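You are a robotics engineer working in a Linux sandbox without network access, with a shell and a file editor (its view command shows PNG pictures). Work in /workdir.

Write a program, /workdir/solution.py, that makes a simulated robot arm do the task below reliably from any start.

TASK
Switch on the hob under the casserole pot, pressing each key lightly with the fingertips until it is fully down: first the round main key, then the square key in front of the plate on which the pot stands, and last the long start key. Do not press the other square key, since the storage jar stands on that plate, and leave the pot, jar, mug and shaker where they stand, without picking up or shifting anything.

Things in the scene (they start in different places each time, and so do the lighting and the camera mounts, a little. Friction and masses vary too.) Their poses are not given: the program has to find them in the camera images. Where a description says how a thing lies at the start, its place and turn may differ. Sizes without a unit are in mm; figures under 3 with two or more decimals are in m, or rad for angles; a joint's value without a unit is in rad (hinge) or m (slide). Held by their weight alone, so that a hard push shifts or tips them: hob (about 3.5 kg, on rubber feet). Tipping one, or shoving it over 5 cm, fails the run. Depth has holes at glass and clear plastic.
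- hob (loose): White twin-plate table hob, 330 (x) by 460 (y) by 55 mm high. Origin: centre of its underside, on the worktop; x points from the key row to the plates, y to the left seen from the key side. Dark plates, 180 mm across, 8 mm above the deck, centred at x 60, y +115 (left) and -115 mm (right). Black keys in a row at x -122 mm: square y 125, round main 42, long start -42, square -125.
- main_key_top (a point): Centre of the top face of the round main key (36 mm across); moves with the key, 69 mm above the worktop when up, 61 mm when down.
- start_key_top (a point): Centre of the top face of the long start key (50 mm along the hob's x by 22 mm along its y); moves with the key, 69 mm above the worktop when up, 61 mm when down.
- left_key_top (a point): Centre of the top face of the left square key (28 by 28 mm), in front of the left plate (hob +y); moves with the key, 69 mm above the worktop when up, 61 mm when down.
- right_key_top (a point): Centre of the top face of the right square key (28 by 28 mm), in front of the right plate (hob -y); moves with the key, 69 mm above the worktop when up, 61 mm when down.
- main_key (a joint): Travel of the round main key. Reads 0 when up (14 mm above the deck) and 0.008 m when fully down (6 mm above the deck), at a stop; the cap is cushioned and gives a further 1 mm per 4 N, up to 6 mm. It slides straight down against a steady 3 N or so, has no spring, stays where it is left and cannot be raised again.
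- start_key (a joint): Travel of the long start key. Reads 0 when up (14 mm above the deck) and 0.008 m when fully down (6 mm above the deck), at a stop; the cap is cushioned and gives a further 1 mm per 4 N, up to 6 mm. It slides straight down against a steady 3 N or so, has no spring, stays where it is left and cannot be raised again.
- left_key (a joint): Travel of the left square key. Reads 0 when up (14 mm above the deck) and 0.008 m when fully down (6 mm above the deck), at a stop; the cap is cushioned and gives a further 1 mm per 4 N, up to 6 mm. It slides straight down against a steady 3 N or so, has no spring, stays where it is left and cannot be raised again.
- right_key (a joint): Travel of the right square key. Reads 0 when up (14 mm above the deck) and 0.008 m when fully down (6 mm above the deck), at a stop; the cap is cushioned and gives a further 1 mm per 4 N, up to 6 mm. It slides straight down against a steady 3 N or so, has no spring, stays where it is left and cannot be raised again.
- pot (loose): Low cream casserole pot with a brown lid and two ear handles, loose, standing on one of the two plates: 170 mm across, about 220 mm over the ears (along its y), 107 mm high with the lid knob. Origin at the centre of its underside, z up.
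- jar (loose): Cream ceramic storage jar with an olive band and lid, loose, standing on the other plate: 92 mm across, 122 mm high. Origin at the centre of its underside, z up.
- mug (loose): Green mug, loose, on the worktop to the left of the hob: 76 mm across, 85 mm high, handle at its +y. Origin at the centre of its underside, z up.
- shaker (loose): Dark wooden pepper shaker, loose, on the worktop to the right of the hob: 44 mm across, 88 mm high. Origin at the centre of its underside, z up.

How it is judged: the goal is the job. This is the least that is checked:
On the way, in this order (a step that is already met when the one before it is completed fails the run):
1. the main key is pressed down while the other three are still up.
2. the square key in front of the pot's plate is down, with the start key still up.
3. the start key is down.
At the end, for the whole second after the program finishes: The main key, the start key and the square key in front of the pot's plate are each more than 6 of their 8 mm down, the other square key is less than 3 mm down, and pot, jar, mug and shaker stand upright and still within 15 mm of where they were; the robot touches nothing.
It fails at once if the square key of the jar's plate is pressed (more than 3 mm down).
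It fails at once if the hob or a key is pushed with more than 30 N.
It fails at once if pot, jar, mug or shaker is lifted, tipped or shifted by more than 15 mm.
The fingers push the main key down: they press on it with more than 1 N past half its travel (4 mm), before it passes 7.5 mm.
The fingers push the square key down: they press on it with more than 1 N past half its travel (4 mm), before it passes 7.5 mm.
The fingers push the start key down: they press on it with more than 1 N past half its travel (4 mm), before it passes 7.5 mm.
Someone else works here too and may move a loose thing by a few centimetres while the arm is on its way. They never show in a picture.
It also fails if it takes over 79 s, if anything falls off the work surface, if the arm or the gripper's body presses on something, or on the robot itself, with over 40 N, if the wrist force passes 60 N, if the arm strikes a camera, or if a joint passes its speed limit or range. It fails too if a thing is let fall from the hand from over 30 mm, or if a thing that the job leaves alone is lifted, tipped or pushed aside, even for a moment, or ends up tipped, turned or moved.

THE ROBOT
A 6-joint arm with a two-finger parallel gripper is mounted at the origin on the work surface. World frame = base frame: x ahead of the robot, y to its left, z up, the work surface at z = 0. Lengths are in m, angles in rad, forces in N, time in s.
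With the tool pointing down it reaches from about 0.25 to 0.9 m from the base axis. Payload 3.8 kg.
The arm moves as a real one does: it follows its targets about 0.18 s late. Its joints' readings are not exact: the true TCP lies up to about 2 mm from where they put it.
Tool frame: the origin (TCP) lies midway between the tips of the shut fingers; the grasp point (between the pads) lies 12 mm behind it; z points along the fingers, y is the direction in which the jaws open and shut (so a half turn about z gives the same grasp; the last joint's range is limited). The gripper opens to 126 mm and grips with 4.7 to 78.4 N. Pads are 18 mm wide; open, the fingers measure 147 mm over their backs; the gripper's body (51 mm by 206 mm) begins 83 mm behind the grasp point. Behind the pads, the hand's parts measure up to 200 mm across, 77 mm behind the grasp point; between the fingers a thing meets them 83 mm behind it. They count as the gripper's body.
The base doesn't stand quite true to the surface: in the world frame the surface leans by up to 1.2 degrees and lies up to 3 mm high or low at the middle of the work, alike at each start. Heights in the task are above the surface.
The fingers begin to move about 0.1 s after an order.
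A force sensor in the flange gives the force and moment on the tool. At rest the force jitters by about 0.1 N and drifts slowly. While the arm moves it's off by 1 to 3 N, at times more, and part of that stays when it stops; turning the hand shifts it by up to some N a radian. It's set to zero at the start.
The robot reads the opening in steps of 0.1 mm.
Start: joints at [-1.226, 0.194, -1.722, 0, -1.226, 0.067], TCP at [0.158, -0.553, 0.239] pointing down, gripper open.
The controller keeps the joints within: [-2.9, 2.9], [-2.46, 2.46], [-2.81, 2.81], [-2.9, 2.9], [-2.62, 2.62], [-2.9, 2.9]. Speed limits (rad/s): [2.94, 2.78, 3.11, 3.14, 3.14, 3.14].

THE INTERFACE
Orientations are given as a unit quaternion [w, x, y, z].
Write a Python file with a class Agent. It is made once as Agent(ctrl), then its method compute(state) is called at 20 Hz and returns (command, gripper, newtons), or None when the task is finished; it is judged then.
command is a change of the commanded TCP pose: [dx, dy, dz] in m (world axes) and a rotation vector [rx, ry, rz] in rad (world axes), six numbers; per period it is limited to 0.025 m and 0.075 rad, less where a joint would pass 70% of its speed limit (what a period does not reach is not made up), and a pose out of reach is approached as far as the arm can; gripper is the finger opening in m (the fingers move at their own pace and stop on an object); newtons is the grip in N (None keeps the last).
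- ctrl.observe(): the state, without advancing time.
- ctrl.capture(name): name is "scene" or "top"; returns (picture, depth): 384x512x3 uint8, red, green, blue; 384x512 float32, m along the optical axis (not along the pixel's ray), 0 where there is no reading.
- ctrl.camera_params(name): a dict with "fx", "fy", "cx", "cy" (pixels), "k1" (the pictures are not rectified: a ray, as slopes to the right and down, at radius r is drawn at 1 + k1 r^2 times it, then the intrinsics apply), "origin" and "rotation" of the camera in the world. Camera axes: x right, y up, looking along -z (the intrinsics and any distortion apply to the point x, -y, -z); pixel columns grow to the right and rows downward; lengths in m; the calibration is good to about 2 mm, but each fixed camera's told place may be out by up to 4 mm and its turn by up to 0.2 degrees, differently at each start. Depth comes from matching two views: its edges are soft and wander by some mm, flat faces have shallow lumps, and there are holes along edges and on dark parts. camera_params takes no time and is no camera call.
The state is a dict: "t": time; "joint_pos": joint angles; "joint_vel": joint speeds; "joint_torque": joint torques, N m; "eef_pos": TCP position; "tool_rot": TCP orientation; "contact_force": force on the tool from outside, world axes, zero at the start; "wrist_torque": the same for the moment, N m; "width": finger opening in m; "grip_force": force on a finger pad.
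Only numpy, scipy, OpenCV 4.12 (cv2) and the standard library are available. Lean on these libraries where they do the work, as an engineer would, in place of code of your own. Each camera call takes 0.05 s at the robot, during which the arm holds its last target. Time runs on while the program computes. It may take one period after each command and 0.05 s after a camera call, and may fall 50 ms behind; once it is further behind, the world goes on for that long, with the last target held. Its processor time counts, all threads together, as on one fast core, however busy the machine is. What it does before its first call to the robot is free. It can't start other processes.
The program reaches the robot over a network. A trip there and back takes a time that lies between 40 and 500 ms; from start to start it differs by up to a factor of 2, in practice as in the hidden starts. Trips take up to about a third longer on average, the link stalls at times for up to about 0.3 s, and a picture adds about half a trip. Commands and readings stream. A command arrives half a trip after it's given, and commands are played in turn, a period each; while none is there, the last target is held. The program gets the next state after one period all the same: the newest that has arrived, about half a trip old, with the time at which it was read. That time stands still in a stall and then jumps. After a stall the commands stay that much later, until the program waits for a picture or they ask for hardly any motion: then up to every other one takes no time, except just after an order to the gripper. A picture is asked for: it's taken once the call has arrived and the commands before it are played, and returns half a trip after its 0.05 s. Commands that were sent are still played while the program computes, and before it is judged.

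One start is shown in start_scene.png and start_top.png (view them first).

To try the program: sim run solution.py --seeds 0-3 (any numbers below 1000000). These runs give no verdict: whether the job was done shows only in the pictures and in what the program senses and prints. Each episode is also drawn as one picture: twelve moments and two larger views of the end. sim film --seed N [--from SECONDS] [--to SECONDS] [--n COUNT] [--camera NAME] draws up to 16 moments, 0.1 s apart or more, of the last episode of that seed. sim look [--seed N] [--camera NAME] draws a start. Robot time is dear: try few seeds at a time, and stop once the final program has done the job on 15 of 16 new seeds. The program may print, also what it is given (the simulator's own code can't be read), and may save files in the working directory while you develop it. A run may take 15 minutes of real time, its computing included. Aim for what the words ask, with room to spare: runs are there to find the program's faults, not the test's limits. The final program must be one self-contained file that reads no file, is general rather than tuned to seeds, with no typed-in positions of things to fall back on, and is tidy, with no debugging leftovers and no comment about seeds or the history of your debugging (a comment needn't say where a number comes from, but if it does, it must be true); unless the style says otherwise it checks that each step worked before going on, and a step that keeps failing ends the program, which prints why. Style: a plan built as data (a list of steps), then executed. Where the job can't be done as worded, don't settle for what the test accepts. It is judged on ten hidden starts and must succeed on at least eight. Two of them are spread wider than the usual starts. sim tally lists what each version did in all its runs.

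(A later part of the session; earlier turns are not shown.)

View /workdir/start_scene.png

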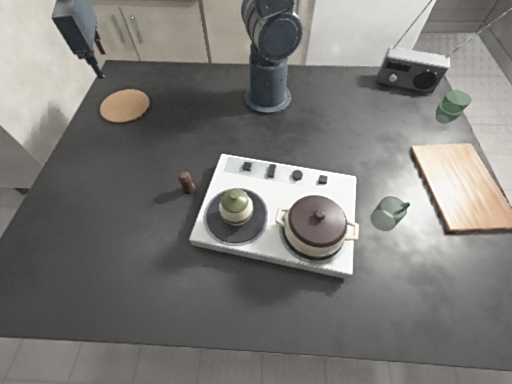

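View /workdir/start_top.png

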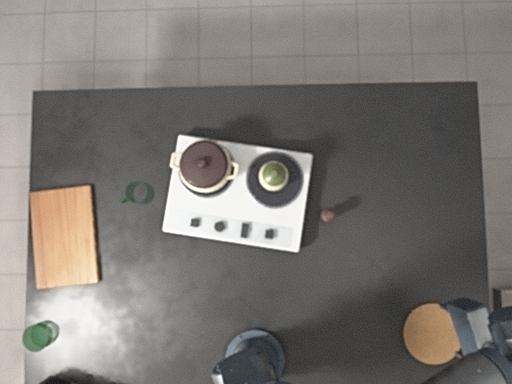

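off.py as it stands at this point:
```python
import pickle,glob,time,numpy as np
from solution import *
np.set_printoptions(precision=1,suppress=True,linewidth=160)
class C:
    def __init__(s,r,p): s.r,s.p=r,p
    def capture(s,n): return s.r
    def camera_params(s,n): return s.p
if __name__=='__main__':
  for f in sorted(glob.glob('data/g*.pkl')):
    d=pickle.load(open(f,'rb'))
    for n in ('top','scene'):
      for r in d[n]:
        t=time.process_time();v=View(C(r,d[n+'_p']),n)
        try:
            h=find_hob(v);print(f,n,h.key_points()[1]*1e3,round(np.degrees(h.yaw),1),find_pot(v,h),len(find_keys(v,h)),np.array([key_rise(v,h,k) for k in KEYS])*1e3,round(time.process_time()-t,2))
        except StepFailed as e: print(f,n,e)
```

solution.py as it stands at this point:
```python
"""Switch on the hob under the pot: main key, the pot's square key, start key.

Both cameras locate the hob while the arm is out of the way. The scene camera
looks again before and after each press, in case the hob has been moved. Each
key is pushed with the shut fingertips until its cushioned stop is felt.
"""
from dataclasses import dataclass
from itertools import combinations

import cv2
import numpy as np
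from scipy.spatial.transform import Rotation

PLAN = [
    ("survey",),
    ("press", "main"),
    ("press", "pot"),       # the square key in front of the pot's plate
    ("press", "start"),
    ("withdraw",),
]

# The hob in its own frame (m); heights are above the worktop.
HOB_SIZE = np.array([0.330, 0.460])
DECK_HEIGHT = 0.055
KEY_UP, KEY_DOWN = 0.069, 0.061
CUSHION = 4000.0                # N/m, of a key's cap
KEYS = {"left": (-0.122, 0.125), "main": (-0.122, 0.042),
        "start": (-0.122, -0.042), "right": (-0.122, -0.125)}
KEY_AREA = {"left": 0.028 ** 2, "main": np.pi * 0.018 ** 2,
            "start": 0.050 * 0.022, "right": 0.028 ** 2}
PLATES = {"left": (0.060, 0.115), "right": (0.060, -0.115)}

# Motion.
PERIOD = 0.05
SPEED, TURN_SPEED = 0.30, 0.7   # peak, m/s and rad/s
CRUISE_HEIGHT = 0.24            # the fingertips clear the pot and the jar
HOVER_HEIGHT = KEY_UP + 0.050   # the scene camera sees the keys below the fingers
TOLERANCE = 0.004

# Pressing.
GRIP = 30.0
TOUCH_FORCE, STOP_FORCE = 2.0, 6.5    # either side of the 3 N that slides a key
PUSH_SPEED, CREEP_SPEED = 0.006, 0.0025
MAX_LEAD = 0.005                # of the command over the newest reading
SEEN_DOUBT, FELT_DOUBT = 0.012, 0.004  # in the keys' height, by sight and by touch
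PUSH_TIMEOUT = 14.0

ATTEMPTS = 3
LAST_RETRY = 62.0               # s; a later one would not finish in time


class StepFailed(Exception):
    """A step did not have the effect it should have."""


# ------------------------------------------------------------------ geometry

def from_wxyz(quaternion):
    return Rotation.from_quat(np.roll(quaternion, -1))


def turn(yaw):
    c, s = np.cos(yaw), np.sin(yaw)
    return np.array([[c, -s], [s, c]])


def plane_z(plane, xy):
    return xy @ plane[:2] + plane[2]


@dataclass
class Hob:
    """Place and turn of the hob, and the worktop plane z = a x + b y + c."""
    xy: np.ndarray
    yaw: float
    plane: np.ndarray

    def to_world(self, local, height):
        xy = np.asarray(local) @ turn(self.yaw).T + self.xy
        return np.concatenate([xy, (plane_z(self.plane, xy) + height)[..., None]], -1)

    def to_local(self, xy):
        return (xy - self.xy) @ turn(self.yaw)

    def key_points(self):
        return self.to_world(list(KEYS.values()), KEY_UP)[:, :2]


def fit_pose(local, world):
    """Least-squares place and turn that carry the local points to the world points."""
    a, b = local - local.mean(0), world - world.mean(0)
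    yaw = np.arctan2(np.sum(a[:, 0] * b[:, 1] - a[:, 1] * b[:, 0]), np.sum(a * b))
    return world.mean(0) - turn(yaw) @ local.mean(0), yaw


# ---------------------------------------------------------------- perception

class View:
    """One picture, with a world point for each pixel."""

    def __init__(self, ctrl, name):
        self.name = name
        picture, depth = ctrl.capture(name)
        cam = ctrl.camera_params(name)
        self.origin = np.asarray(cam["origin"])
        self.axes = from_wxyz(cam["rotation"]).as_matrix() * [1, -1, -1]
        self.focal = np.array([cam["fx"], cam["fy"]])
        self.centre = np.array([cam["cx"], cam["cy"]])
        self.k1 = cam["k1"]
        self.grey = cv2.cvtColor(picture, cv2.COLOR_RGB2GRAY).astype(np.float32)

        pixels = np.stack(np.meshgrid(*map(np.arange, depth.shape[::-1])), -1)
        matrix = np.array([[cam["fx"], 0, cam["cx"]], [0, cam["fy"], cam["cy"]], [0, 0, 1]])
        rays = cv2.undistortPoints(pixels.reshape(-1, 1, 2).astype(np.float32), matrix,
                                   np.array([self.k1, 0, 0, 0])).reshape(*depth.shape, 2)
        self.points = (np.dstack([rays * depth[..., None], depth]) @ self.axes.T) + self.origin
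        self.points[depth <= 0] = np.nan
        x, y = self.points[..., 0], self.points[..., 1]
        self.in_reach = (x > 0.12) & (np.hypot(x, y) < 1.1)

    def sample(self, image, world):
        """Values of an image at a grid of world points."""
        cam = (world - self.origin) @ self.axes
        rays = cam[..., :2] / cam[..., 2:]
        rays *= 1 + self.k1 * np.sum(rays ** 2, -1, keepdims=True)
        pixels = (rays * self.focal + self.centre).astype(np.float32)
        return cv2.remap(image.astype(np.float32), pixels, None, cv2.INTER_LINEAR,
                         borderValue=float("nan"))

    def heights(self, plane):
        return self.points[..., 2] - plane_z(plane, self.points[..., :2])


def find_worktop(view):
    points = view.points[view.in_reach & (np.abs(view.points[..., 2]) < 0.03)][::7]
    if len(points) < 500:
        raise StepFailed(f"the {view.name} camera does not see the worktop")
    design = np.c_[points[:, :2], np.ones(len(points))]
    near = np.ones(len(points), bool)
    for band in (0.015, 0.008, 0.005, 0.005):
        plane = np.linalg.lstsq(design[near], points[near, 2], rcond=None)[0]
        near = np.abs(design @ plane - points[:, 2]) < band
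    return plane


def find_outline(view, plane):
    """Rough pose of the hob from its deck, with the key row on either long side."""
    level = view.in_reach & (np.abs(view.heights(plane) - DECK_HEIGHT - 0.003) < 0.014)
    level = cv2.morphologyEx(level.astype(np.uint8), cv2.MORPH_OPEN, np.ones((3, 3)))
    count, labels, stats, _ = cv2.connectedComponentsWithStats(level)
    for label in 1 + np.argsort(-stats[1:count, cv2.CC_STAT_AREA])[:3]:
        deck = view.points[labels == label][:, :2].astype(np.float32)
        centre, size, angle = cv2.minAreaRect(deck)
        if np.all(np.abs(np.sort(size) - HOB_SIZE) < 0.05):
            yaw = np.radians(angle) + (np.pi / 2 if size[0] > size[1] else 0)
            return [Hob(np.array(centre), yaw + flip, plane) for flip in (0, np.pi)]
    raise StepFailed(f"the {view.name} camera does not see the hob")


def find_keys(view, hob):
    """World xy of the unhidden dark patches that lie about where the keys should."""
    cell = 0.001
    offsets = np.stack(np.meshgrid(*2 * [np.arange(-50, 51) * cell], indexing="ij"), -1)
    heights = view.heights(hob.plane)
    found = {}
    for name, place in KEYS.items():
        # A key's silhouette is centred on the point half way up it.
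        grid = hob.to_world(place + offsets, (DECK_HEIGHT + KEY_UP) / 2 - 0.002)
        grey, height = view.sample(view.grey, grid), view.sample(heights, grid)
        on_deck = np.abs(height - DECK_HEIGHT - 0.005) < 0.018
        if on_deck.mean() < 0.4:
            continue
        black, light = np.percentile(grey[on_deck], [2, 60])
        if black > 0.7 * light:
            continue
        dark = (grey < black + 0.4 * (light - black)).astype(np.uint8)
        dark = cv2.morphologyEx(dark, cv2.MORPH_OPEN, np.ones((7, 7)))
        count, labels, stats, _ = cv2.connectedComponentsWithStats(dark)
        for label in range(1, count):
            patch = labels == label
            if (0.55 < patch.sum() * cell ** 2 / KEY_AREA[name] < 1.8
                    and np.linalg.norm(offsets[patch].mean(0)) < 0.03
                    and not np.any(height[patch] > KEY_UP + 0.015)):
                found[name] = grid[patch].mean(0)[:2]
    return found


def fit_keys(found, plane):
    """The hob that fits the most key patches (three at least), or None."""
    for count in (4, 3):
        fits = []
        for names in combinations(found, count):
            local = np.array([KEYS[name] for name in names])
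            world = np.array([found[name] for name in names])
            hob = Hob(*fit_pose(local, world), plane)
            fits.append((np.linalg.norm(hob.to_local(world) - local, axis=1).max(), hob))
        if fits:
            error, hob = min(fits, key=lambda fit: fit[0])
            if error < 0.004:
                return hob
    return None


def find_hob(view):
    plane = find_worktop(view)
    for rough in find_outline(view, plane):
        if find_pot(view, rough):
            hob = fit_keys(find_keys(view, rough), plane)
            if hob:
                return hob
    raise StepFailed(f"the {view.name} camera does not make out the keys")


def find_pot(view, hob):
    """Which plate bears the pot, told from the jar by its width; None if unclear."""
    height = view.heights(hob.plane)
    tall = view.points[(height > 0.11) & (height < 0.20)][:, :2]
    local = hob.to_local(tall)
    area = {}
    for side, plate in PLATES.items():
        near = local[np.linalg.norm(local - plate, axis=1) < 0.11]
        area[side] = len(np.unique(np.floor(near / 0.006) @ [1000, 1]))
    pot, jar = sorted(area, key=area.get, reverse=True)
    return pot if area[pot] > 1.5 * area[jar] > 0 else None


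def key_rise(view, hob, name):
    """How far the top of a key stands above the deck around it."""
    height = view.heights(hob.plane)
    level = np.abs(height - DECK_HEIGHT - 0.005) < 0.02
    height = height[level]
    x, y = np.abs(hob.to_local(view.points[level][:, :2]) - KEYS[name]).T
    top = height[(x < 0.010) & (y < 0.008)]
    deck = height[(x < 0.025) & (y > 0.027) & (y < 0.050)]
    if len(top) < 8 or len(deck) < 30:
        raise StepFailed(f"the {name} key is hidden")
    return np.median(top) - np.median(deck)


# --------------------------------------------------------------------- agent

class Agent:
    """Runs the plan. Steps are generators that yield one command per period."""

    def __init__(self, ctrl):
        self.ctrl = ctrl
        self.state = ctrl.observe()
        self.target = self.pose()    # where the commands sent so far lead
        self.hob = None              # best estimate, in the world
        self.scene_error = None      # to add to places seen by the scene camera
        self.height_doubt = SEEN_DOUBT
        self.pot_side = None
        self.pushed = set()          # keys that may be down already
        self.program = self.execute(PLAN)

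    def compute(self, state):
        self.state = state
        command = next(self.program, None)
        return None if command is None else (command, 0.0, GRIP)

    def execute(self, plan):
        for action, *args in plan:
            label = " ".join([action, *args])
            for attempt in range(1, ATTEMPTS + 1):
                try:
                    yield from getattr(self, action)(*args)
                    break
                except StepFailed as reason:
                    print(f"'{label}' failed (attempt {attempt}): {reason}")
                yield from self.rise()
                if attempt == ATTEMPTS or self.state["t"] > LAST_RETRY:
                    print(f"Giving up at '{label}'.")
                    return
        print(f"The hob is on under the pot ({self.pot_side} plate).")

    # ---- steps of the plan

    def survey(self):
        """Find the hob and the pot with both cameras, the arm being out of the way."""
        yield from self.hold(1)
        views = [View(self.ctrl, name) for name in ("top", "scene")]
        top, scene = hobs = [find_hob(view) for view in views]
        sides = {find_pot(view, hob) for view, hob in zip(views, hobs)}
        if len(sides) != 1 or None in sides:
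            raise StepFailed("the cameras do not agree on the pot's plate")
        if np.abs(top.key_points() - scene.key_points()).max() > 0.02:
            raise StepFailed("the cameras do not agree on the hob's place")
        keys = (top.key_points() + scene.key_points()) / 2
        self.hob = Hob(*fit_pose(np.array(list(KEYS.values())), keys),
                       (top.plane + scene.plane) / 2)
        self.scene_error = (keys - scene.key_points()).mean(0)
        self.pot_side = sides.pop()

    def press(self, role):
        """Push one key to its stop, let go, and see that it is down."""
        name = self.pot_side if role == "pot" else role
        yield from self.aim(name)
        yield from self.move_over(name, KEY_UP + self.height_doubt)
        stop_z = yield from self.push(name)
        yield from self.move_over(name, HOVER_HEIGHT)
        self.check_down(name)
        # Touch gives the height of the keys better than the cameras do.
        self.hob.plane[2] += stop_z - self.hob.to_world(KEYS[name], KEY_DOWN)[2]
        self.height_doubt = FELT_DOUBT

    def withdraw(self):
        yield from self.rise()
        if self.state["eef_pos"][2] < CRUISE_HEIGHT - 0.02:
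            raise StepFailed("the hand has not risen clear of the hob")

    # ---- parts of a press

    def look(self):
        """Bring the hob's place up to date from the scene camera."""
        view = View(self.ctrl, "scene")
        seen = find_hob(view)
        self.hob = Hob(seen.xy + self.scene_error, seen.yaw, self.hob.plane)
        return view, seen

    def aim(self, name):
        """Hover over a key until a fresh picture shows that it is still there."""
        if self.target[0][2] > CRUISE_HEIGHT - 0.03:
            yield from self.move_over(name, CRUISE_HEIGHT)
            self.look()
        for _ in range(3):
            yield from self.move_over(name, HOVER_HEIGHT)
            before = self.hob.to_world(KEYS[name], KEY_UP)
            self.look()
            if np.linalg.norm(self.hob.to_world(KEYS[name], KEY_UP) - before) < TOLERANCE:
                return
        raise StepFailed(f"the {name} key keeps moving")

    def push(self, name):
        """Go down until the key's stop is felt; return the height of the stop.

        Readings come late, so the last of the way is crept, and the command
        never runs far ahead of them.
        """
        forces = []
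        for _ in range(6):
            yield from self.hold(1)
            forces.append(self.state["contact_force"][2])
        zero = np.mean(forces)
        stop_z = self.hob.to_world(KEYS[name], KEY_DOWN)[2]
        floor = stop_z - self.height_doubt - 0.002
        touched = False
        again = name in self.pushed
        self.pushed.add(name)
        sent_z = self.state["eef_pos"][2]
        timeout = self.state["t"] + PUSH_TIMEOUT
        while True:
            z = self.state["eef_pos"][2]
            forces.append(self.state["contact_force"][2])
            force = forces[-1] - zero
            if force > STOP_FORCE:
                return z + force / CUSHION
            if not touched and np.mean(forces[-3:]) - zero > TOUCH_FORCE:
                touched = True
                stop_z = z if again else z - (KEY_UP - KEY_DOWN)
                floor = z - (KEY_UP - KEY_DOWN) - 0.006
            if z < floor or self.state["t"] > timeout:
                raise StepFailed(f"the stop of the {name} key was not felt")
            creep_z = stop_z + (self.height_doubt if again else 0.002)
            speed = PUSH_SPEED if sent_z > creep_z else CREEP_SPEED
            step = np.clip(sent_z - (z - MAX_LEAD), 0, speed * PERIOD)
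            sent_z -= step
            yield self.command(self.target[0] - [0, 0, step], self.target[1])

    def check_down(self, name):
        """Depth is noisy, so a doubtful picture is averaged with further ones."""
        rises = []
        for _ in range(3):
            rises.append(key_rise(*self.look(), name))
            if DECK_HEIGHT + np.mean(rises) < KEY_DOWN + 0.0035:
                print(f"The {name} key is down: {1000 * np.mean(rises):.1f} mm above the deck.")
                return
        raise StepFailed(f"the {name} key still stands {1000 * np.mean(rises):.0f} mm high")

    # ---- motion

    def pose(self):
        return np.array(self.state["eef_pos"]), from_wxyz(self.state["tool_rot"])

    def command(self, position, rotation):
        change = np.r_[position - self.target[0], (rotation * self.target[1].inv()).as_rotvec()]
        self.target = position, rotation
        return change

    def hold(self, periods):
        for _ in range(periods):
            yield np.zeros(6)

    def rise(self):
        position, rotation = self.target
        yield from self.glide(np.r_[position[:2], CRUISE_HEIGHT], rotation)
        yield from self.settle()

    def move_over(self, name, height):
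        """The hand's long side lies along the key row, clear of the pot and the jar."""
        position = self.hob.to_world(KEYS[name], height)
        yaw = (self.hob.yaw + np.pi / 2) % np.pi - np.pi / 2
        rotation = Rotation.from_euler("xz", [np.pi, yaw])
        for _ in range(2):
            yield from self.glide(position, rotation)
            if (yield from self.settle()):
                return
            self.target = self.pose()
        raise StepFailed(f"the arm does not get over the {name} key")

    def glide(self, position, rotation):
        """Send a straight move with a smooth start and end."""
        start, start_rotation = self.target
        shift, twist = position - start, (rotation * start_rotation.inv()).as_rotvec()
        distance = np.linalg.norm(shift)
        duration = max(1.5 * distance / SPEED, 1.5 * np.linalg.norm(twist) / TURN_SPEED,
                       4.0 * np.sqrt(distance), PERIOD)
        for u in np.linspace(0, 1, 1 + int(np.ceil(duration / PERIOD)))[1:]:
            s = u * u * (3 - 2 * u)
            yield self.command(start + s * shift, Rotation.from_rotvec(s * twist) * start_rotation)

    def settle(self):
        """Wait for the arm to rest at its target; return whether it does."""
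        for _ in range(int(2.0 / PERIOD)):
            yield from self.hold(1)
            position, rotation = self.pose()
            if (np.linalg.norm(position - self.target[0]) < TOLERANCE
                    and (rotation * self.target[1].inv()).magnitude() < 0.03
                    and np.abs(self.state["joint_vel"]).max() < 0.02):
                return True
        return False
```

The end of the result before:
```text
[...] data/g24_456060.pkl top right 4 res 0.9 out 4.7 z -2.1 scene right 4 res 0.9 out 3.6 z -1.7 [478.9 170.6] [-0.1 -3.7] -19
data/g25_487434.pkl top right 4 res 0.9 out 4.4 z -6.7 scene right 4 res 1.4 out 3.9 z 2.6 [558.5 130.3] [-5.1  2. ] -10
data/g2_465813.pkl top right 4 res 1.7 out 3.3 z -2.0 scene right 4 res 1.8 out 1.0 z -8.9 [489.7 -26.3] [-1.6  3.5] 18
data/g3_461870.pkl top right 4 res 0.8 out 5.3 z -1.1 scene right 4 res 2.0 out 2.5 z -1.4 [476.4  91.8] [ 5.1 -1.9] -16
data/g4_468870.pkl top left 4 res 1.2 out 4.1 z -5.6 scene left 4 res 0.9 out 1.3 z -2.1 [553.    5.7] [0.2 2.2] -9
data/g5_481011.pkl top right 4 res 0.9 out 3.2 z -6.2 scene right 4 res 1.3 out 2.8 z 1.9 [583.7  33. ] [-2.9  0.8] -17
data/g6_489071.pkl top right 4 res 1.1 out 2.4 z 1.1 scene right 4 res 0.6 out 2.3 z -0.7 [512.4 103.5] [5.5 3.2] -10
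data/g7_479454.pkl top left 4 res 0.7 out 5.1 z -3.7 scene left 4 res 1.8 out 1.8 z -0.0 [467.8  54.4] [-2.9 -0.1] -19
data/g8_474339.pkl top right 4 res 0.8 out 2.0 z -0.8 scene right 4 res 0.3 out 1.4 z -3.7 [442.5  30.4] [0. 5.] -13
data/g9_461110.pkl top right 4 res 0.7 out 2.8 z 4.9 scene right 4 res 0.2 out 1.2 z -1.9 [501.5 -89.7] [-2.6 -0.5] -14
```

```bash
cd /workdir; rm data/r*; cat > sm.py <<'E'
from off import *
import sys
for f in sys.argv[1:]:
    log,caps=pickle.load(open(f,'rb'));o=[]
    for n,r,p,st in caps[1:]:
        v=View(C(r,p),n)
        try:
            h=find_hob(v);o.append('%.0fs(%.0f,%.0f,%.0f|%d)'%(st['t'],*h.xy*1e3,np.degrees(h.yaw),len(find_keys(v,h))))
        except StepFailed as e:o.append(str(e))
    print(f,*o)
    try: print('   last rises',np.array([key_rise(v,h,k) for k in KEYS])*1e3)
    except StepFailed as e: print(e)
    F=np.array([l[0]['contact_force'] for l in log]);P=np.array([l[0]['eef_pos'] for l in log]);H=P[:,2]-P[:,:2]@[-.0075,.019]
    low=np.flatnonzero(H<.090)
    for seg in np.split(low,np.flatnonzero(np.diff(low)>1)+1):
        fz=F[seg,2]-np.median(F[seg[:20],2]);k=fz.argmax();c=np.flatnonzero(np.convolve(fz,np.ones(3)/3,'same')>2)
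        c=c[c>12][0];s=np.flatnonzero(fz>5)[0]
        print('   push t=%.1f touch %.1f stop %.1f low %.1f slide %.1fN peak %.1fN lateral %.1fN'%(log[seg[0]][0]['t'],H[seg[c]]*1e3,H[seg[s]]*1e3,H[seg].min()*1e3,np.median(fz[c:s]),fz.max(),np.linalg.norm(F[seg,:2]-np.median(F[seg[:20],:2],0),axis=1).max()))
E
sim run dev.py --seeds 2-5; python3 sm.py data/r*
```

```text
seed 2: ran (40.13 s, 0.07 s of it while the program computed)
  peaks (forces smoothed over 0.04 s; joint_speed as a share of its limit): {'wrist_N': 11.06, 'joint_speed': 0.27}
  printed:
    The main key is down: 6.1 mm above the deck.
    The right key is down: 4.3 mm above the deck.
    The start key is down: 5.6 mm above the deck.
    The hob is on under the pot (right plate).
    /workdir/data/r461870.pkl
seed 3: ran (37.83 s, 0.06 s of it while the program computed)
  peaks (forces smoothed over 0.04 s; joint_speed as a share of its limit): {'wrist_N': 11.12, 'joint_speed': 0.2}
  printed:
    The main key is down: 5.9 mm above the deck.
    The right key is down: 3.6 mm above the deck.
    The start key is down: 4.2 mm above the deck.
    The hob is on under the pot (right plate).
    /workdir/data/r491729.pkl
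seed 4: ran (39.92 s, 0.17 s of it while the program computed)
  peaks (forces smoothed over 0.04 s; joint_speed as a share of its limit): {'wrist_N': 11.11, 'joint_speed': 0.23}
  printed:
    The main key is down: 6.0 mm above the deck.
    The right key is down: 4.9 mm above the deck.
    The start key is down: 4.9 mm above the deck.
    The hob is on under the pot (right plate).
    /workdir/data/r481011.pkl
seed 5: ran (36.58 s, 0.07 s of it while the program computed)
  peaks (forces smoothed over 0.04 s; joint_speed as a share of its limit): {'wrist_N': 10.25, 'joint_speed': 0.23}
  printed:
    The main key is down: 3.9 mm above the deck.
    The left key is down: 4.4 mm above the deck.
    The start key is down: 5.9 mm above the deck.
    The hob is on under the pot (left plate).
    /workdir/data/r468870.pkl
seed 2 drawn, picture: /workdir/pics/film_32_2.png
seed 3 drawn, picture: /workdir/pics/film_32_3.png
seed 4 drawn, picture: /workdir/pics/film_32_4.png
seed 5 drawn, picture: /workdir/pics/film_32_5.png
4 run
data/r461870.pkl 1s(589,59,-16|4) 6s(589,59,-16|4) 8s(589,60,-16|4) 17s(590,60,-16|4) 20s(589,59,-17|4) 27s(590,60,-16|4) 29s(590,61,-16|4) 36s(591,62,-16|4)
   last rises [14.   6.9  5.6  5.8]
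   push t=9.1 touch 69.3 stop 60.5 low 59.3 slide 2.5N peak 10.0N lateral 6.3N
   push t=20.7 touch 69.5 stop 60.8 low 59.6 slide 3.2N peak 9.9N lateral 4.5N
   push t=30.1 touch 69.4 stop 60.7 low 59.4 slide 3.0N peak 9.9N lateral 5.8N
data/r468870.pkl 1s(674,-15,-9|4) 5s(674,-14,-8|4) 7s(674,-14,-9|4) 15s(674,-14,-9|4) 17s(674,-14,-9|4) 24s(675,-15,-9|4) 26s(675,-15,-9|4) 33s(676,-14,-9|4)
   last rises [ 4.1  3.2  5.9 13.1]
   push t=8.3 touch 68.9 stop 60.4 low 59.4 slide 2.6N peak 8.8N lateral 4.8N
   push t=18.1 touch 69.1 stop 60.4 low 59.6 slide 2.8N peak 8.9N lateral 3.8N
   push t=27.2 touch 69.4 stop 60.5 low 59.8 slide 2.8N peak 8.2N lateral 3.4N
data/r481011.pkl 1s(703,-3,-17|4) 6s(704,-3,-17|4) 8s(704,-3,-17|4) 17s(704,-4,-17|4) 20s(704,-4,-17|4) 27s(705,-2,-17|4) 29s(706,-2,-17|3) 36s(706,-2,-16|4)
   last rises [10.4  5.3  4.9  5.6]
   push t=9.3 touch 69.2 stop 60.2 low 59.3 slide 2.6N peak 9.6N lateral 4.7N
   push t=20.8 touch 69.0 stop 60.3 low 59.2 slide 2.4N peak 9.7N lateral 5.7N
   push t=30.0 touch 69.4 stop 60.6 low 59.5 slide 2.9N peak 9.6N lateral 4.6N
data/r491729.pkl 1s(589,-154,3|4) 5s(589,-154,3|4) 7s(589,-155,3|4) 15s(590,-154,3|4) 18s(590,-154,3|4) 25s(591,-152,4|4) 27s(590,-152,4|4) 34s(591,-151,4|4)
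   last rises [10.7  5.1  4.2  2.2]
   push t=8.0 touch 69.4 stop 60.8 low 59.4 slide 2.7N peak 10.3N lateral 5.3N
   push t=18.9 touch 68.7 stop 60.4 low 59.2 slide 2.5N peak 9.6N lateral 5.2N
   push t=28.1 touch 69.6 stop 60.6 low 59.3 slide 2.9N peak 10.7N lateral 4.9N
```

```bash
cd /workdir; cat > df.py <<'E'
from off import *
import sys
rows=[]
for f in sys.argv[1:]:
    log,caps=pickle.load(open(f,'rb'));a,b=caps[1][1][0][...,::-1],caps[-1][1][0][...,::-1]
    rows.append(np.hstack([x[90:360] for x in (a,b,np.clip(cv2.absdiff(a,b).astype(int)*3,0,255).astype('u1'))]))
cv2.imwrite('z.png',np.vstack(rows))
E
python3 df.py data/r*
```

View /workdir/z.png

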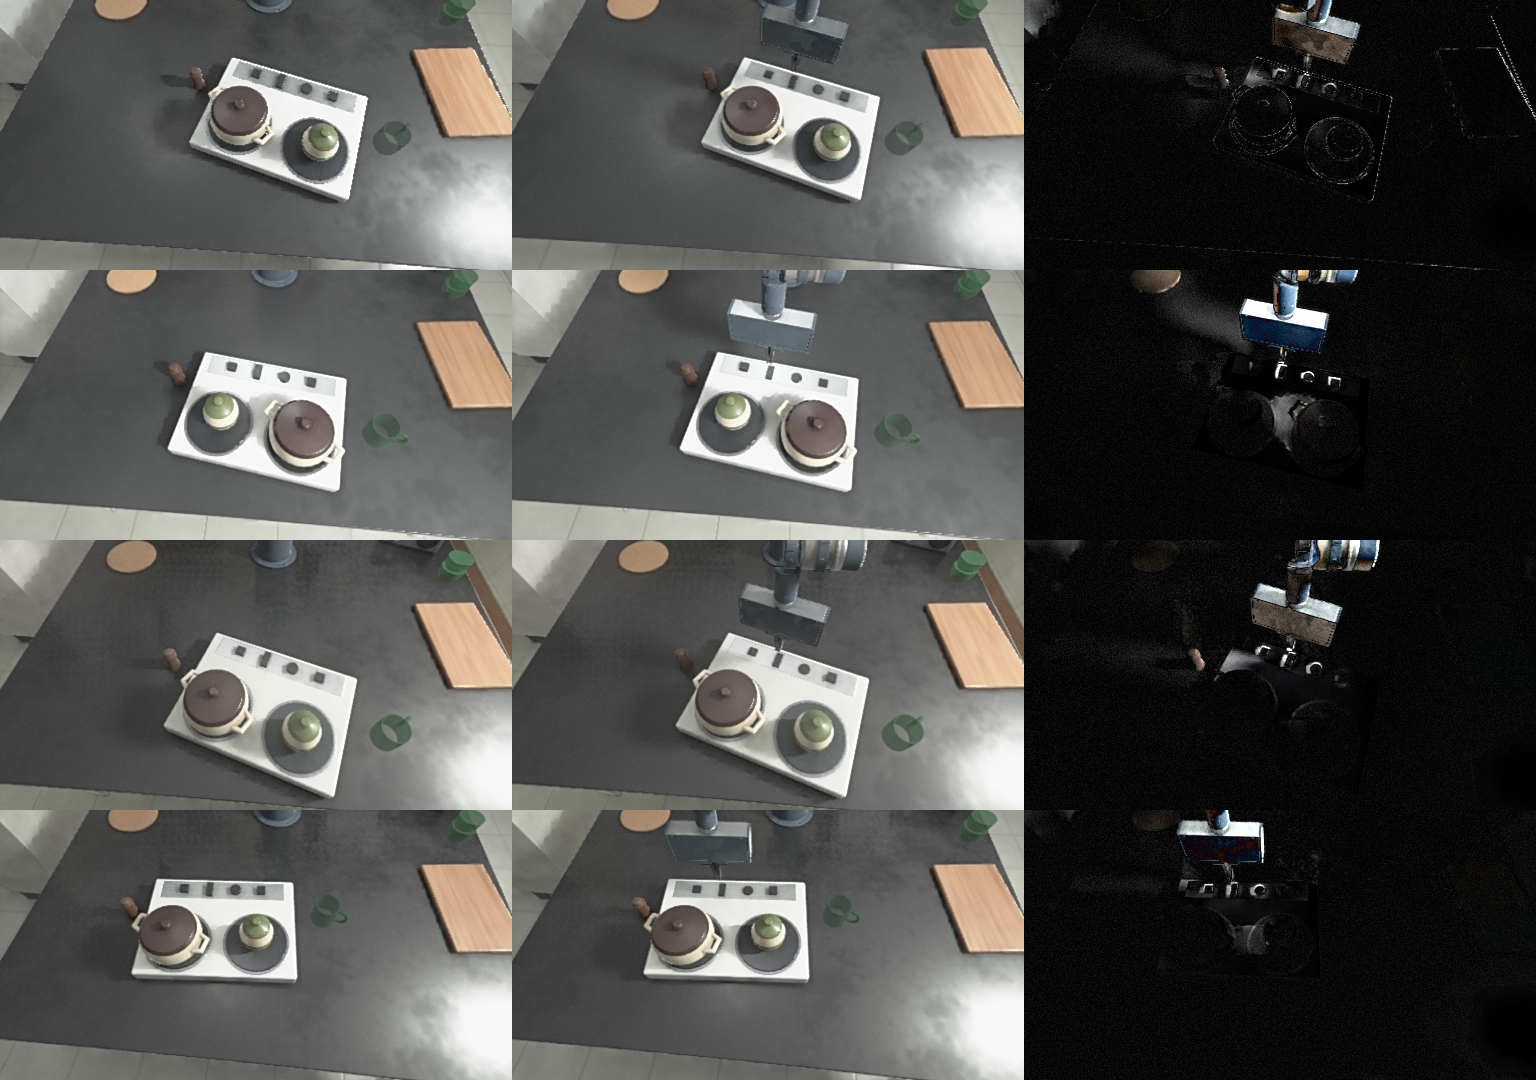

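```bash
cd /workdir; cat > ed.py <<'E'
s=open('solution.py').read()
def rep(a,b):
    global s
    assert s.count(a)==1,a
    s=s.replace(a,b)
rep('''CRUISE_HEIGHT = 0.24            # the fingertips clear the pot and the jar
HOVER_HEIGHT = KEY_UP + 0.050   # the scene camera sees the keys below the fingers
''','''CRUISE_HEIGHT = 0.24            # the fingertips clear the pot and the jar
HOVER_HEIGHT = KEY_UP + 0.045
SETBACK = 0.030                 # from the key row, so that the hand does not hide it
''')
rep('''        yield from self.move_over(name, HOVER_HEIGHT)
        self.check_down''','''        yield from self.glide(self.target[0] + [0, 0, 0.015], self.target[1])
        yield from self.move_over(name, HOVER_HEIGHT, SETBACK)
        self.check_down''')
rep("self.move_over(name, CRUISE_HEIGHT)","self.move_over(name, CRUISE_HEIGHT, SETBACK)")
rep('''            yield from self.move_over(name, HOVER_HEIGHT)
            before = self.hob.to_world(KEYS[name], KEY_UP)
''','''            yield from self.move_over(name, HOVER_HEIGHT, SETBACK)
            before = self.hob.to_world(KEYS[name], KEY_UP)
''')
rep('"""Hover over a key until','"""Hover by a key until')
rep('def move_over(self, name, height):','def move_over(self, name, height, setback=0.0):')
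rep('position = self.hob.to_world(KEYS[name], height)','position = self.hob.to_world(np.subtract(KEYS[name], [setback, 0]), height)')
rep('''        self.hob = Hob(seen.xy + self.scene_error, seen.yaw, self.hob.plane)
''','''        hob = Hob(seen.xy + self.scene_error, seen.yaw, self.hob.plane)
        shift = np.linalg.norm(hob.key_points() - self.hob.key_points(), axis=1).max()
        if shift > TOLERANCE:
            print(f"The keys have moved by {1000 * shift:.0f} mm.")
        self.hob = hob
''')
open('solution.py','w').write(s)
E
python3 ed.py; rm data/r*; cat solution.py wrap.txt > dev.py; cat >> dev.py <<'E'
_B=Agent
class Agent(_B):
    n=0
    def survey(s):
        yield from super().survey(); s.hob.xy=s.hob.xy+[.03,-.03]
    def aim(s,name):
        yield from super().aim(name)
        if name=='start' and not s.n: s.n=1; s.hob.xy=s.hob.xy+turn(s.hob.yaw)@[0,.035]
E
sim run dev.py --seeds 6; python3 sm.py data/r*
```

```text
seed 6: ran (57.18 s, 0.12 s of it while the program computed)
  peaks (forces smoothed over 0.04 s; joint_speed as a share of its limit): {'wrist_N': 21.17, 'joint_speed': 0.22}
  printed:
    The keys have moved by 43 mm.
    The main key is down: 5.8 mm above the deck.
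    The left key is down: 5.2 mm above the deck.
    The keys have moved by 35 mm.
    'press start' failed (attempt 1): the start key still stands 13 mm high
    The start key is down: 4.0 mm above the deck.
    The hob is on under the pot (left plate).
    /workdir/data/r461287.pkl
seed 6 drawn, picture: /workdir/pics/film_33_6.png
1 run
data/r461287.pkl 1s(632,-81,-5|4) 5s(632,-81,-5|4) 7s(633,-83,-5|4) 17s(633,-82,-5|4) 19s(632,-83,-6|4) 27s(632,-81,-5|4) 29s(633,-81,-5|4) 39s(633,-81,-5|4) 39s(633,-81,-5|4) 39s(633,-81,-5|4) 43s(633,-81,-5|4) 45s(633,-81,-5|4) 54s(633,-80,-5|4)
   last rises [ 4.2  6.4  4.  11.6]
   push t=8.5 touch 69.4 stop 60.3 low 59.4 slide 2.5N peak 10.0N lateral 4.6N
   push t=20.0 touch 69.0 stop 60.4 low 59.4 slide 2.5N peak 9.2N lateral 5.9N
   push t=30.1 touch 56.0 stop 55.9 low 55.7 slide 3.0N peak 20.4N lateral 4.3N
   push t=46.5 touch 68.9 stop 60.6 low 59.5 slide 2.7N peak 9.7N lateral 6.4N
```

```bash
cd /workdir; sed -n 1,60p solution.py; sim run solution.py --seeds 100-107 | grep -v drawn
```

```text
"""Switch on the hob under the pot: main key, the pot's square key, start key.

Both cameras locate the hob while the arm is out of the way. The scene camera
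looks again before and after each press, in case the hob has been moved. Each
key is pushed with the shut fingertips until its cushioned stop is felt.
"""
from dataclasses import dataclass
from itertools import combinations

import cv2
import numpy as np
from scipy.spatial.transform import Rotation

PLAN = [
    ("survey",),
    ("press", "main"),
    ("press", "pot"),       # the square key in front of the pot's plate
    ("press", "start"),
    ("withdraw",),
]

# The hob in its own frame (m); heights are above the worktop.
HOB_SIZE = np.array([0.330, 0.460])
DECK_HEIGHT = 0.055
KEY_UP, KEY_DOWN = 0.069, 0.061
CUSHION = 4000.0                # N/m, of a key's cap
KEYS = {"left": (-0.122, 0.125), "main": (-0.122, 0.042),
        "start": (-0.122, -0.042), "right": (-0.122, -0.125)}
KEY_AREA = {"left": 0.028 ** 2, "main": np.pi * 0.018 ** 2,
            "start": 0.050 * 0.022, "right": 0.028 ** 2}
PLATES = {"left": (0.060, 0.115), "right": (0.060, -0.115)}

# Motion.
PERIOD = 0.05
SPEED, TURN_SPEED = 0.30, 0.7   # peak, m/s and rad/s
CRUISE_HEIGHT = 0.24            # the fingertips clear the pot and the jar
HOVER_HEIGHT = KEY_UP + 0.045
SETBACK = 0.030                 # from the key row, so that the hand does not hide it
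TOLERANCE = 0.004

# Pressing.
GRIP = 30.0
TOUCH_FORCE, STOP_FORCE = 2.0, 6.5    # either side of the 3 N that slides a key
PUSH_SPEED, CREEP_SPEED = 0.006, 0.0025
MAX_LEAD = 0.005                # of the command over the newest reading
SEEN_DOUBT, FELT_DOUBT = 0.012, 0.004  # in the keys' height, by sight and by touch
PUSH_TIMEOUT = 14.0

ATTEMPTS = 3
LAST_RETRY = 62.0               # s; a later one would not finish in time


class StepFailed(Exception):
    """A step did not have the effect it should have."""


# ------------------------------------------------------------------ geometry

def from_wxyz(quaternion):
    return Rotation.from_quat(np.roll(quaternion, -1))
seed 100: ran (40.49 s, 0.07 s of it while the program computed)
  peaks (forces smoothed over 0.04 s; joint_speed as a share of its limit): {'wrist_N': 10.33, 'joint_speed': 0.24}
  printed:
    The main key is down: 2.6 mm above the deck.
    The left key is down: 4.8 mm above the deck.
    The start key is down: 3.9 mm above the deck.
    The hob is on under the pot (left plate).
seed 101: ran (41.49 s, 0.05 s of it while the program computed)
  peaks (forces smoothed over 0.04 s; joint_speed as a share of its limit): {'wrist_N': 11.07, 'joint_speed': 0.25}
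  printed:
    The main key is down: 6.3 mm above the deck.
    The right key is down: 4.1 mm above the deck.
    The start key is down: 5.5 mm above the deck.
    The hob is on under the pot (right plate).
seed 102: ran (39.58 s, 0.07 s of it while the program computed)
  peaks (forces smoothed over 0.04 s; joint_speed as a share of its limit): {'wrist_N': 10.11, 'joint_speed': 0.27}
  printed:
    The main key is down: 4.7 mm above the deck.
    The right key is down: 4.3 mm above the deck.
    The start key is down: 4.6 mm above the deck.
    The hob is on under the pot (right plate).
seed 103: ran (37.98 s, 0.06 s of it while the program computed)
  peaks (forces smoothed over 0.04 s; joint_speed as a share of its limit): {'wrist_N': 9.48, 'joint_speed': 0.19}
  printed:
    The main key is down: 4.9 mm above the deck.
    The left key is down: 2.6 mm above the deck.
    The start key is down: 7.3 mm above the deck.
    The hob is on under the pot (left plate).
seed 104: ran (39.53 s, 0.17 s of it while the program computed)
  peaks (forces smoothed over 0.04 s; joint_speed as a share of its limit): {'wrist_N': 9.97, 'joint_speed': 0.26}
  printed:
    The main key is down: 5.2 mm above the deck.
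    The left key is down: 5.4 mm above the deck.
    The start key is down: 6.6 mm above the deck.
    The hob is on under the pot (left plate).
seed 105: ran (39.26 s, 0.06 s of it while the program computed)
  peaks (forces smoothed over 0.04 s; joint_speed as a share of its limit): {'wrist_N': 9.91, 'joint_speed': 0.25}
  printed:
    The main key is down: 4.4 mm above the deck.
    The right key is down: 5.2 mm above the deck.
    The start key is down: 4.5 mm above the deck.
    The hob is on under the pot (right plate).
seed 106: ran (38.26 s, 0.12 s of it while the program computed)
  peaks (forces smoothed over 0.04 s; joint_speed as a share of its limit): {'wrist_N': 9.85, 'joint_speed': 0.19}
  printed:
    The main key is down: 3.7 mm above the deck.
    The left key is down: 5.8 mm above the deck.
    The start key is down: 6.6 mm above the deck.
    The hob is on under the pot (left plate).
seed 107: ran (40.73 s, 0.05 s of it while the program computed)
  peaks (forces smoothed over 0.04 s; joint_speed as a share of its limit): {'wrist_N': 10.69, 'joint_speed': 0.22}
  printed:
    The main key is down: 4.6 mm above the deck.
    The right key is down: 5.3 mm above the deck.
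    The start key is down: 5.7 mm above the deck.
    The hob is on under the pot (right plate).
8 run
```

```bash
cd /workdir; sim run solution.py --seeds 108-115 | grep -v drawn; sim tally; python3 - <<'E'
import cv2,glob,numpy as np
o=[]
for s in range(100,116):
    im=cv2.imread(glob.glob(f'pics/film_*_{s}.png')[0])
    a=cv2.resize(im[0:225,0:300],(600,450))[130:430,110:510];b=im[675:,600:][130:430,110:510].copy()
    cv2.putText(b,str(s),(5,20),0,.7,(0,255,255),2);o.append(np.hstack([a,b]))
for k in (0,1): cv2.imwrite(f'end{k}.png',np.vstack([np.hstack(o[i:i+2]) for i in range(8*k,8*k+8,2)]))
E
```

View /workdir/end0.png

View /workdir/end1.png

```text
seed 108: ran (43.13 s, 0.07 s of it while the program computed)
  peaks (forces smoothed over 0.04 s; joint_speed as a share of its limit): {'wrist_N': 10.49, 'joint_speed': 0.26}
  printed:
    The main key is down: 6.4 mm above the deck.
    The right key is down: 6.4 mm above the deck.
    The start key is down: 6.3 mm above the deck.
    The hob is on under the pot (right plate).
seed 109: ran (42.43 s, 0.07 s of it while the program computed)
  peaks (forces smoothed over 0.04 s; joint_speed as a share of its limit): {'wrist_N': 10.74, 'joint_speed': 0.25}
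  printed:
    The main key is down: 7.1 mm above the deck.
    The left key is down: 7.9 mm above the deck.
    The start key is down: 4.2 mm above the deck.
    The hob is on under the pot (left plate).
seed 110: ran (41.48 s, 0.06 s of it while the program computed)
  peaks (forces smoothed over 0.04 s; joint_speed as a share of its limit): {'wrist_N': 10.43, 'joint_speed': 0.24}
  printed:
    The main key is down: 6.1 mm above the deck.
    The left key is down: 4.5 mm above the deck.
    The start key is down: 4.2 mm above the deck.
    The hob is on under the pot (left plate).
seed 111: ran (39.85 s, 0.06 s of it while the program computed)
  peaks (forces smoothed over 0.04 s; joint_speed as a share of its limit): {'wrist_N': 11.09, 'joint_speed': 0.26}
  printed:
    The main key is down: 6.1 mm above the deck.
    The left key is down: 6.9 mm above the deck.
    The start key is down: 5.7 mm above the deck.
    The hob is on under the pot (left plate).
seed 112: ran (39.63 s, 0.07 s of it while the program computed)
  peaks (forces smoothed over 0.04 s; joint_speed as a share of its limit): {'wrist_N': 9.77, 'joint_speed': 0.27}
  printed:
    The main key is down: 4.3 mm above the deck.
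    The left key is down: 6.0 mm above the deck.
    The start key is down: 4.3 mm above the deck.
    The hob is on under the pot (left plate).
seed 113: ran (37.03 s, 0.05 s of it while the program computed)
  peaks (forces smoothed over 0.04 s; joint_speed as a share of its limit): {'wrist_N': 10.52, 'joint_speed': 0.19}
  printed:
    The main key is down: 7.7 mm above the deck.
    The right key is down: 5.5 mm above the deck.
    The start key is down: 3.5 mm above the deck.
    The hob is on under the pot (right plate).
seed 114: ran (38.18 s, 0.05 s of it while the program computed)
  peaks (forces smoothed over 0.04 s; joint_speed as a share of its limit): {'wrist_N': 9.4, 'joint_speed': 0.2}
  printed:
    The main key is down: 4.8 mm above the deck.
    The left key is down: 5.2 mm above the deck.
    The start key is down: 6.1 mm above the deck.
    The hob is on under the pot (left plate).
seed 115: ran (39.07 s, 0.05 s of it while the program computed)
  peaks (forces smoothed over 0.04 s; joint_speed as a share of its limit): {'wrist_N': 9.83, 'joint_speed': 0.25}
  printed:
    The main key is down: 4.2 mm above the deck.
    The right key is down: 6.2 mm above the deck.
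    The start key is down: 6.3 mm above the deck.
    The hob is on under the pot (right plate).
8 run
version 1, grab.py: 6 runs, on seeds 0-5; peak wrist force 0 N, highest fall 0 mm, largest shift of a thing to be left alone 0 mm
version 2, dev.py: 2 runs, on seeds 0-1; peak wrist force 13 N, highest fall 0 mm, largest shift of a thing to be left alone 0 mm
version 3, grab.py: 20 runs, on seeds 10-29; peak wrist force 0 N, highest fall 0 mm, largest shift of a thing to be left alone 0 mm
version 4, dev.py: 4 runs, on seeds 2-5; peak wrist force 11 N, highest fall 0 mm, largest shift of a thing to be left alone 0 mm
version 5, dev.py: 1 runs, on seeds 6; peak wrist force 21 N, highest fall 0 mm, largest shift of a thing to be left alone 0 mm
version 6, solution.py as it stands: 16 runs, on seeds 100-115; peak wrist force 11 N, highest fall 0 mm, largest shift of a thing to be left alone 0 mm
```

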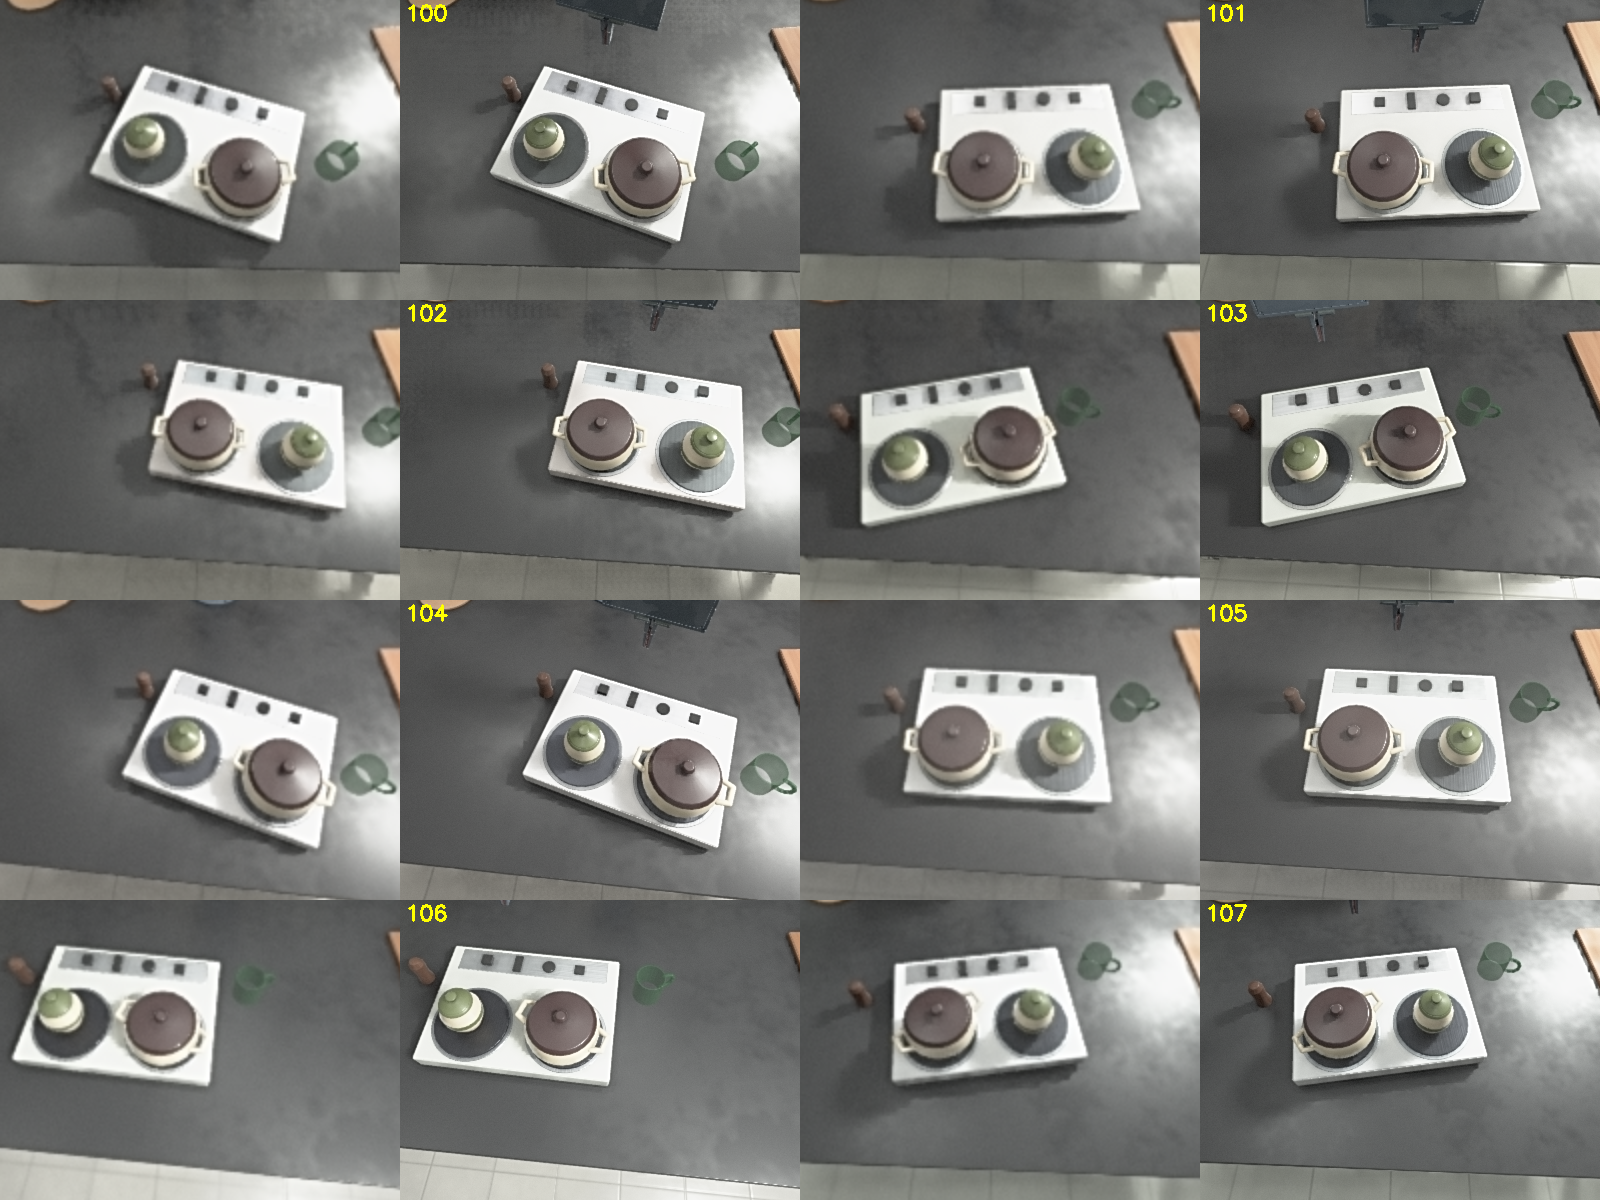

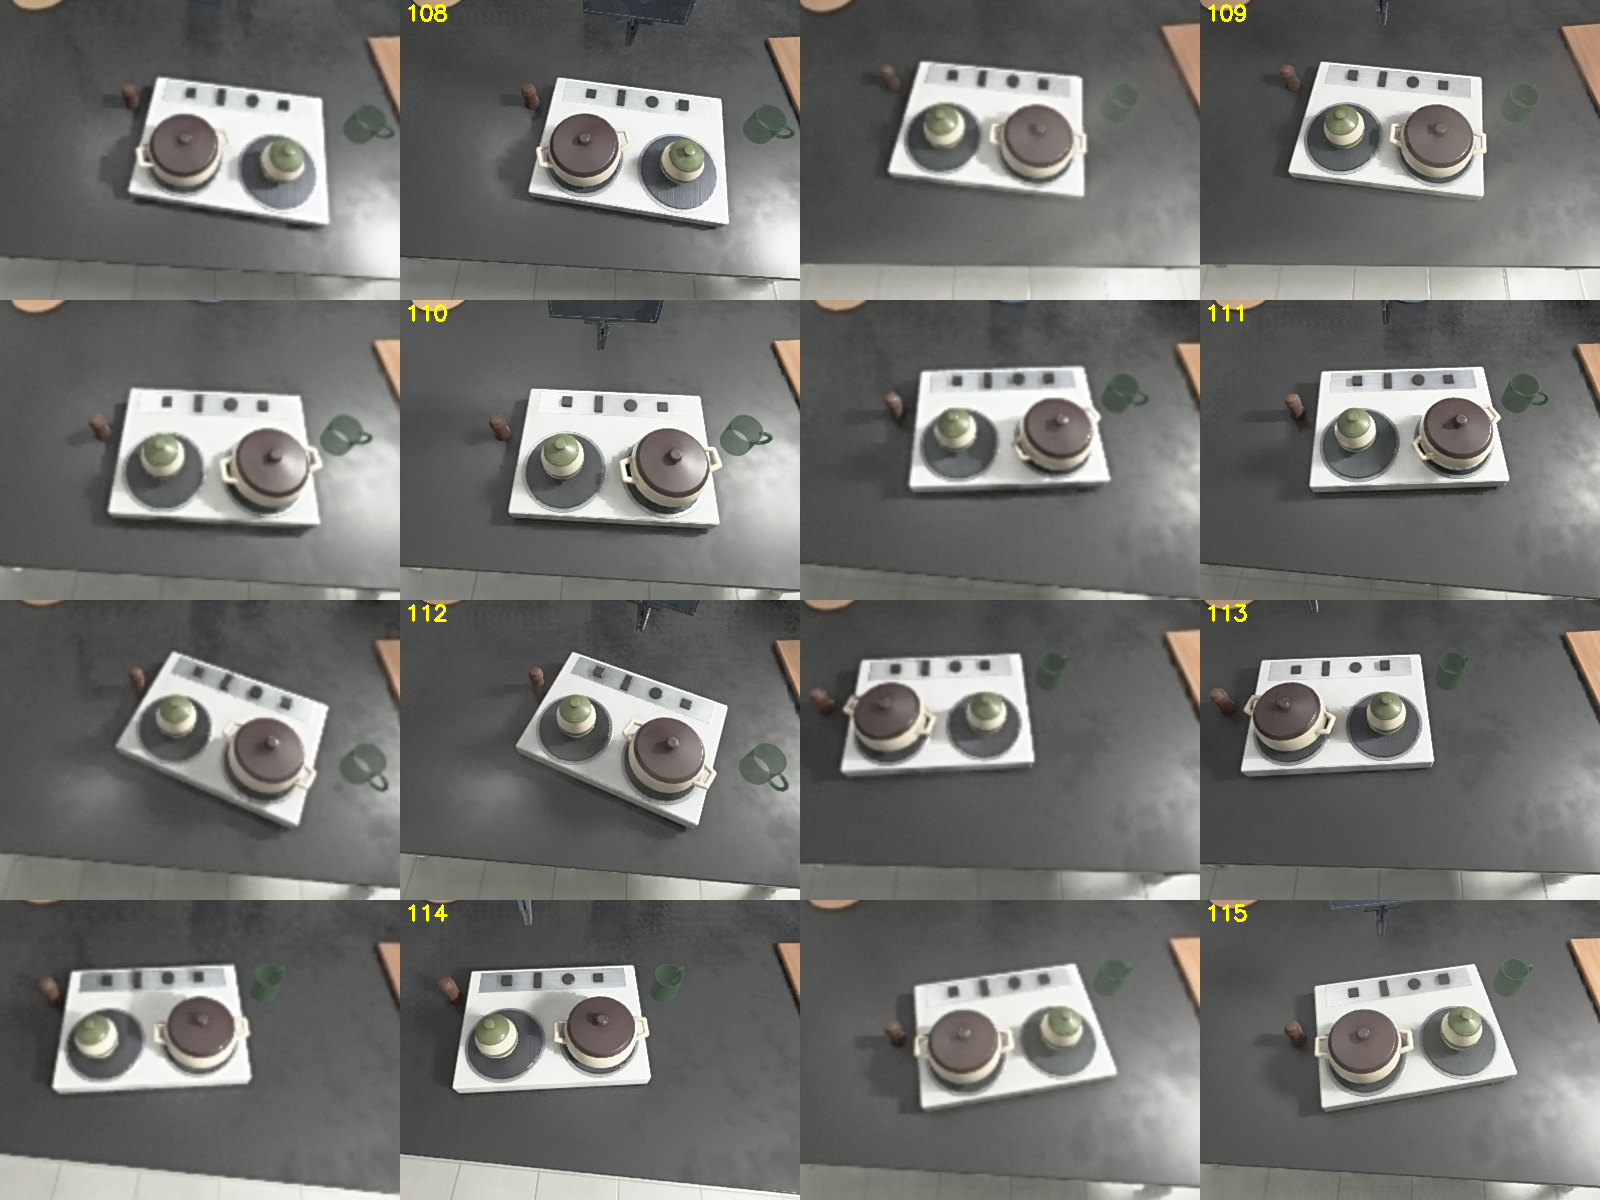

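```bash
cd /workdir; rm -rf data __pycache__ a.py v.py fv.py df.py ed.py lg.py sm.py off.py off2.py grab.py dev.py wrap.txt z.png end?.png top_all.png scene_all.png; ls; wc -l solution.py
```

```text
pics
solution.py
start_scene.png
start_top.png
436 solution.py
```

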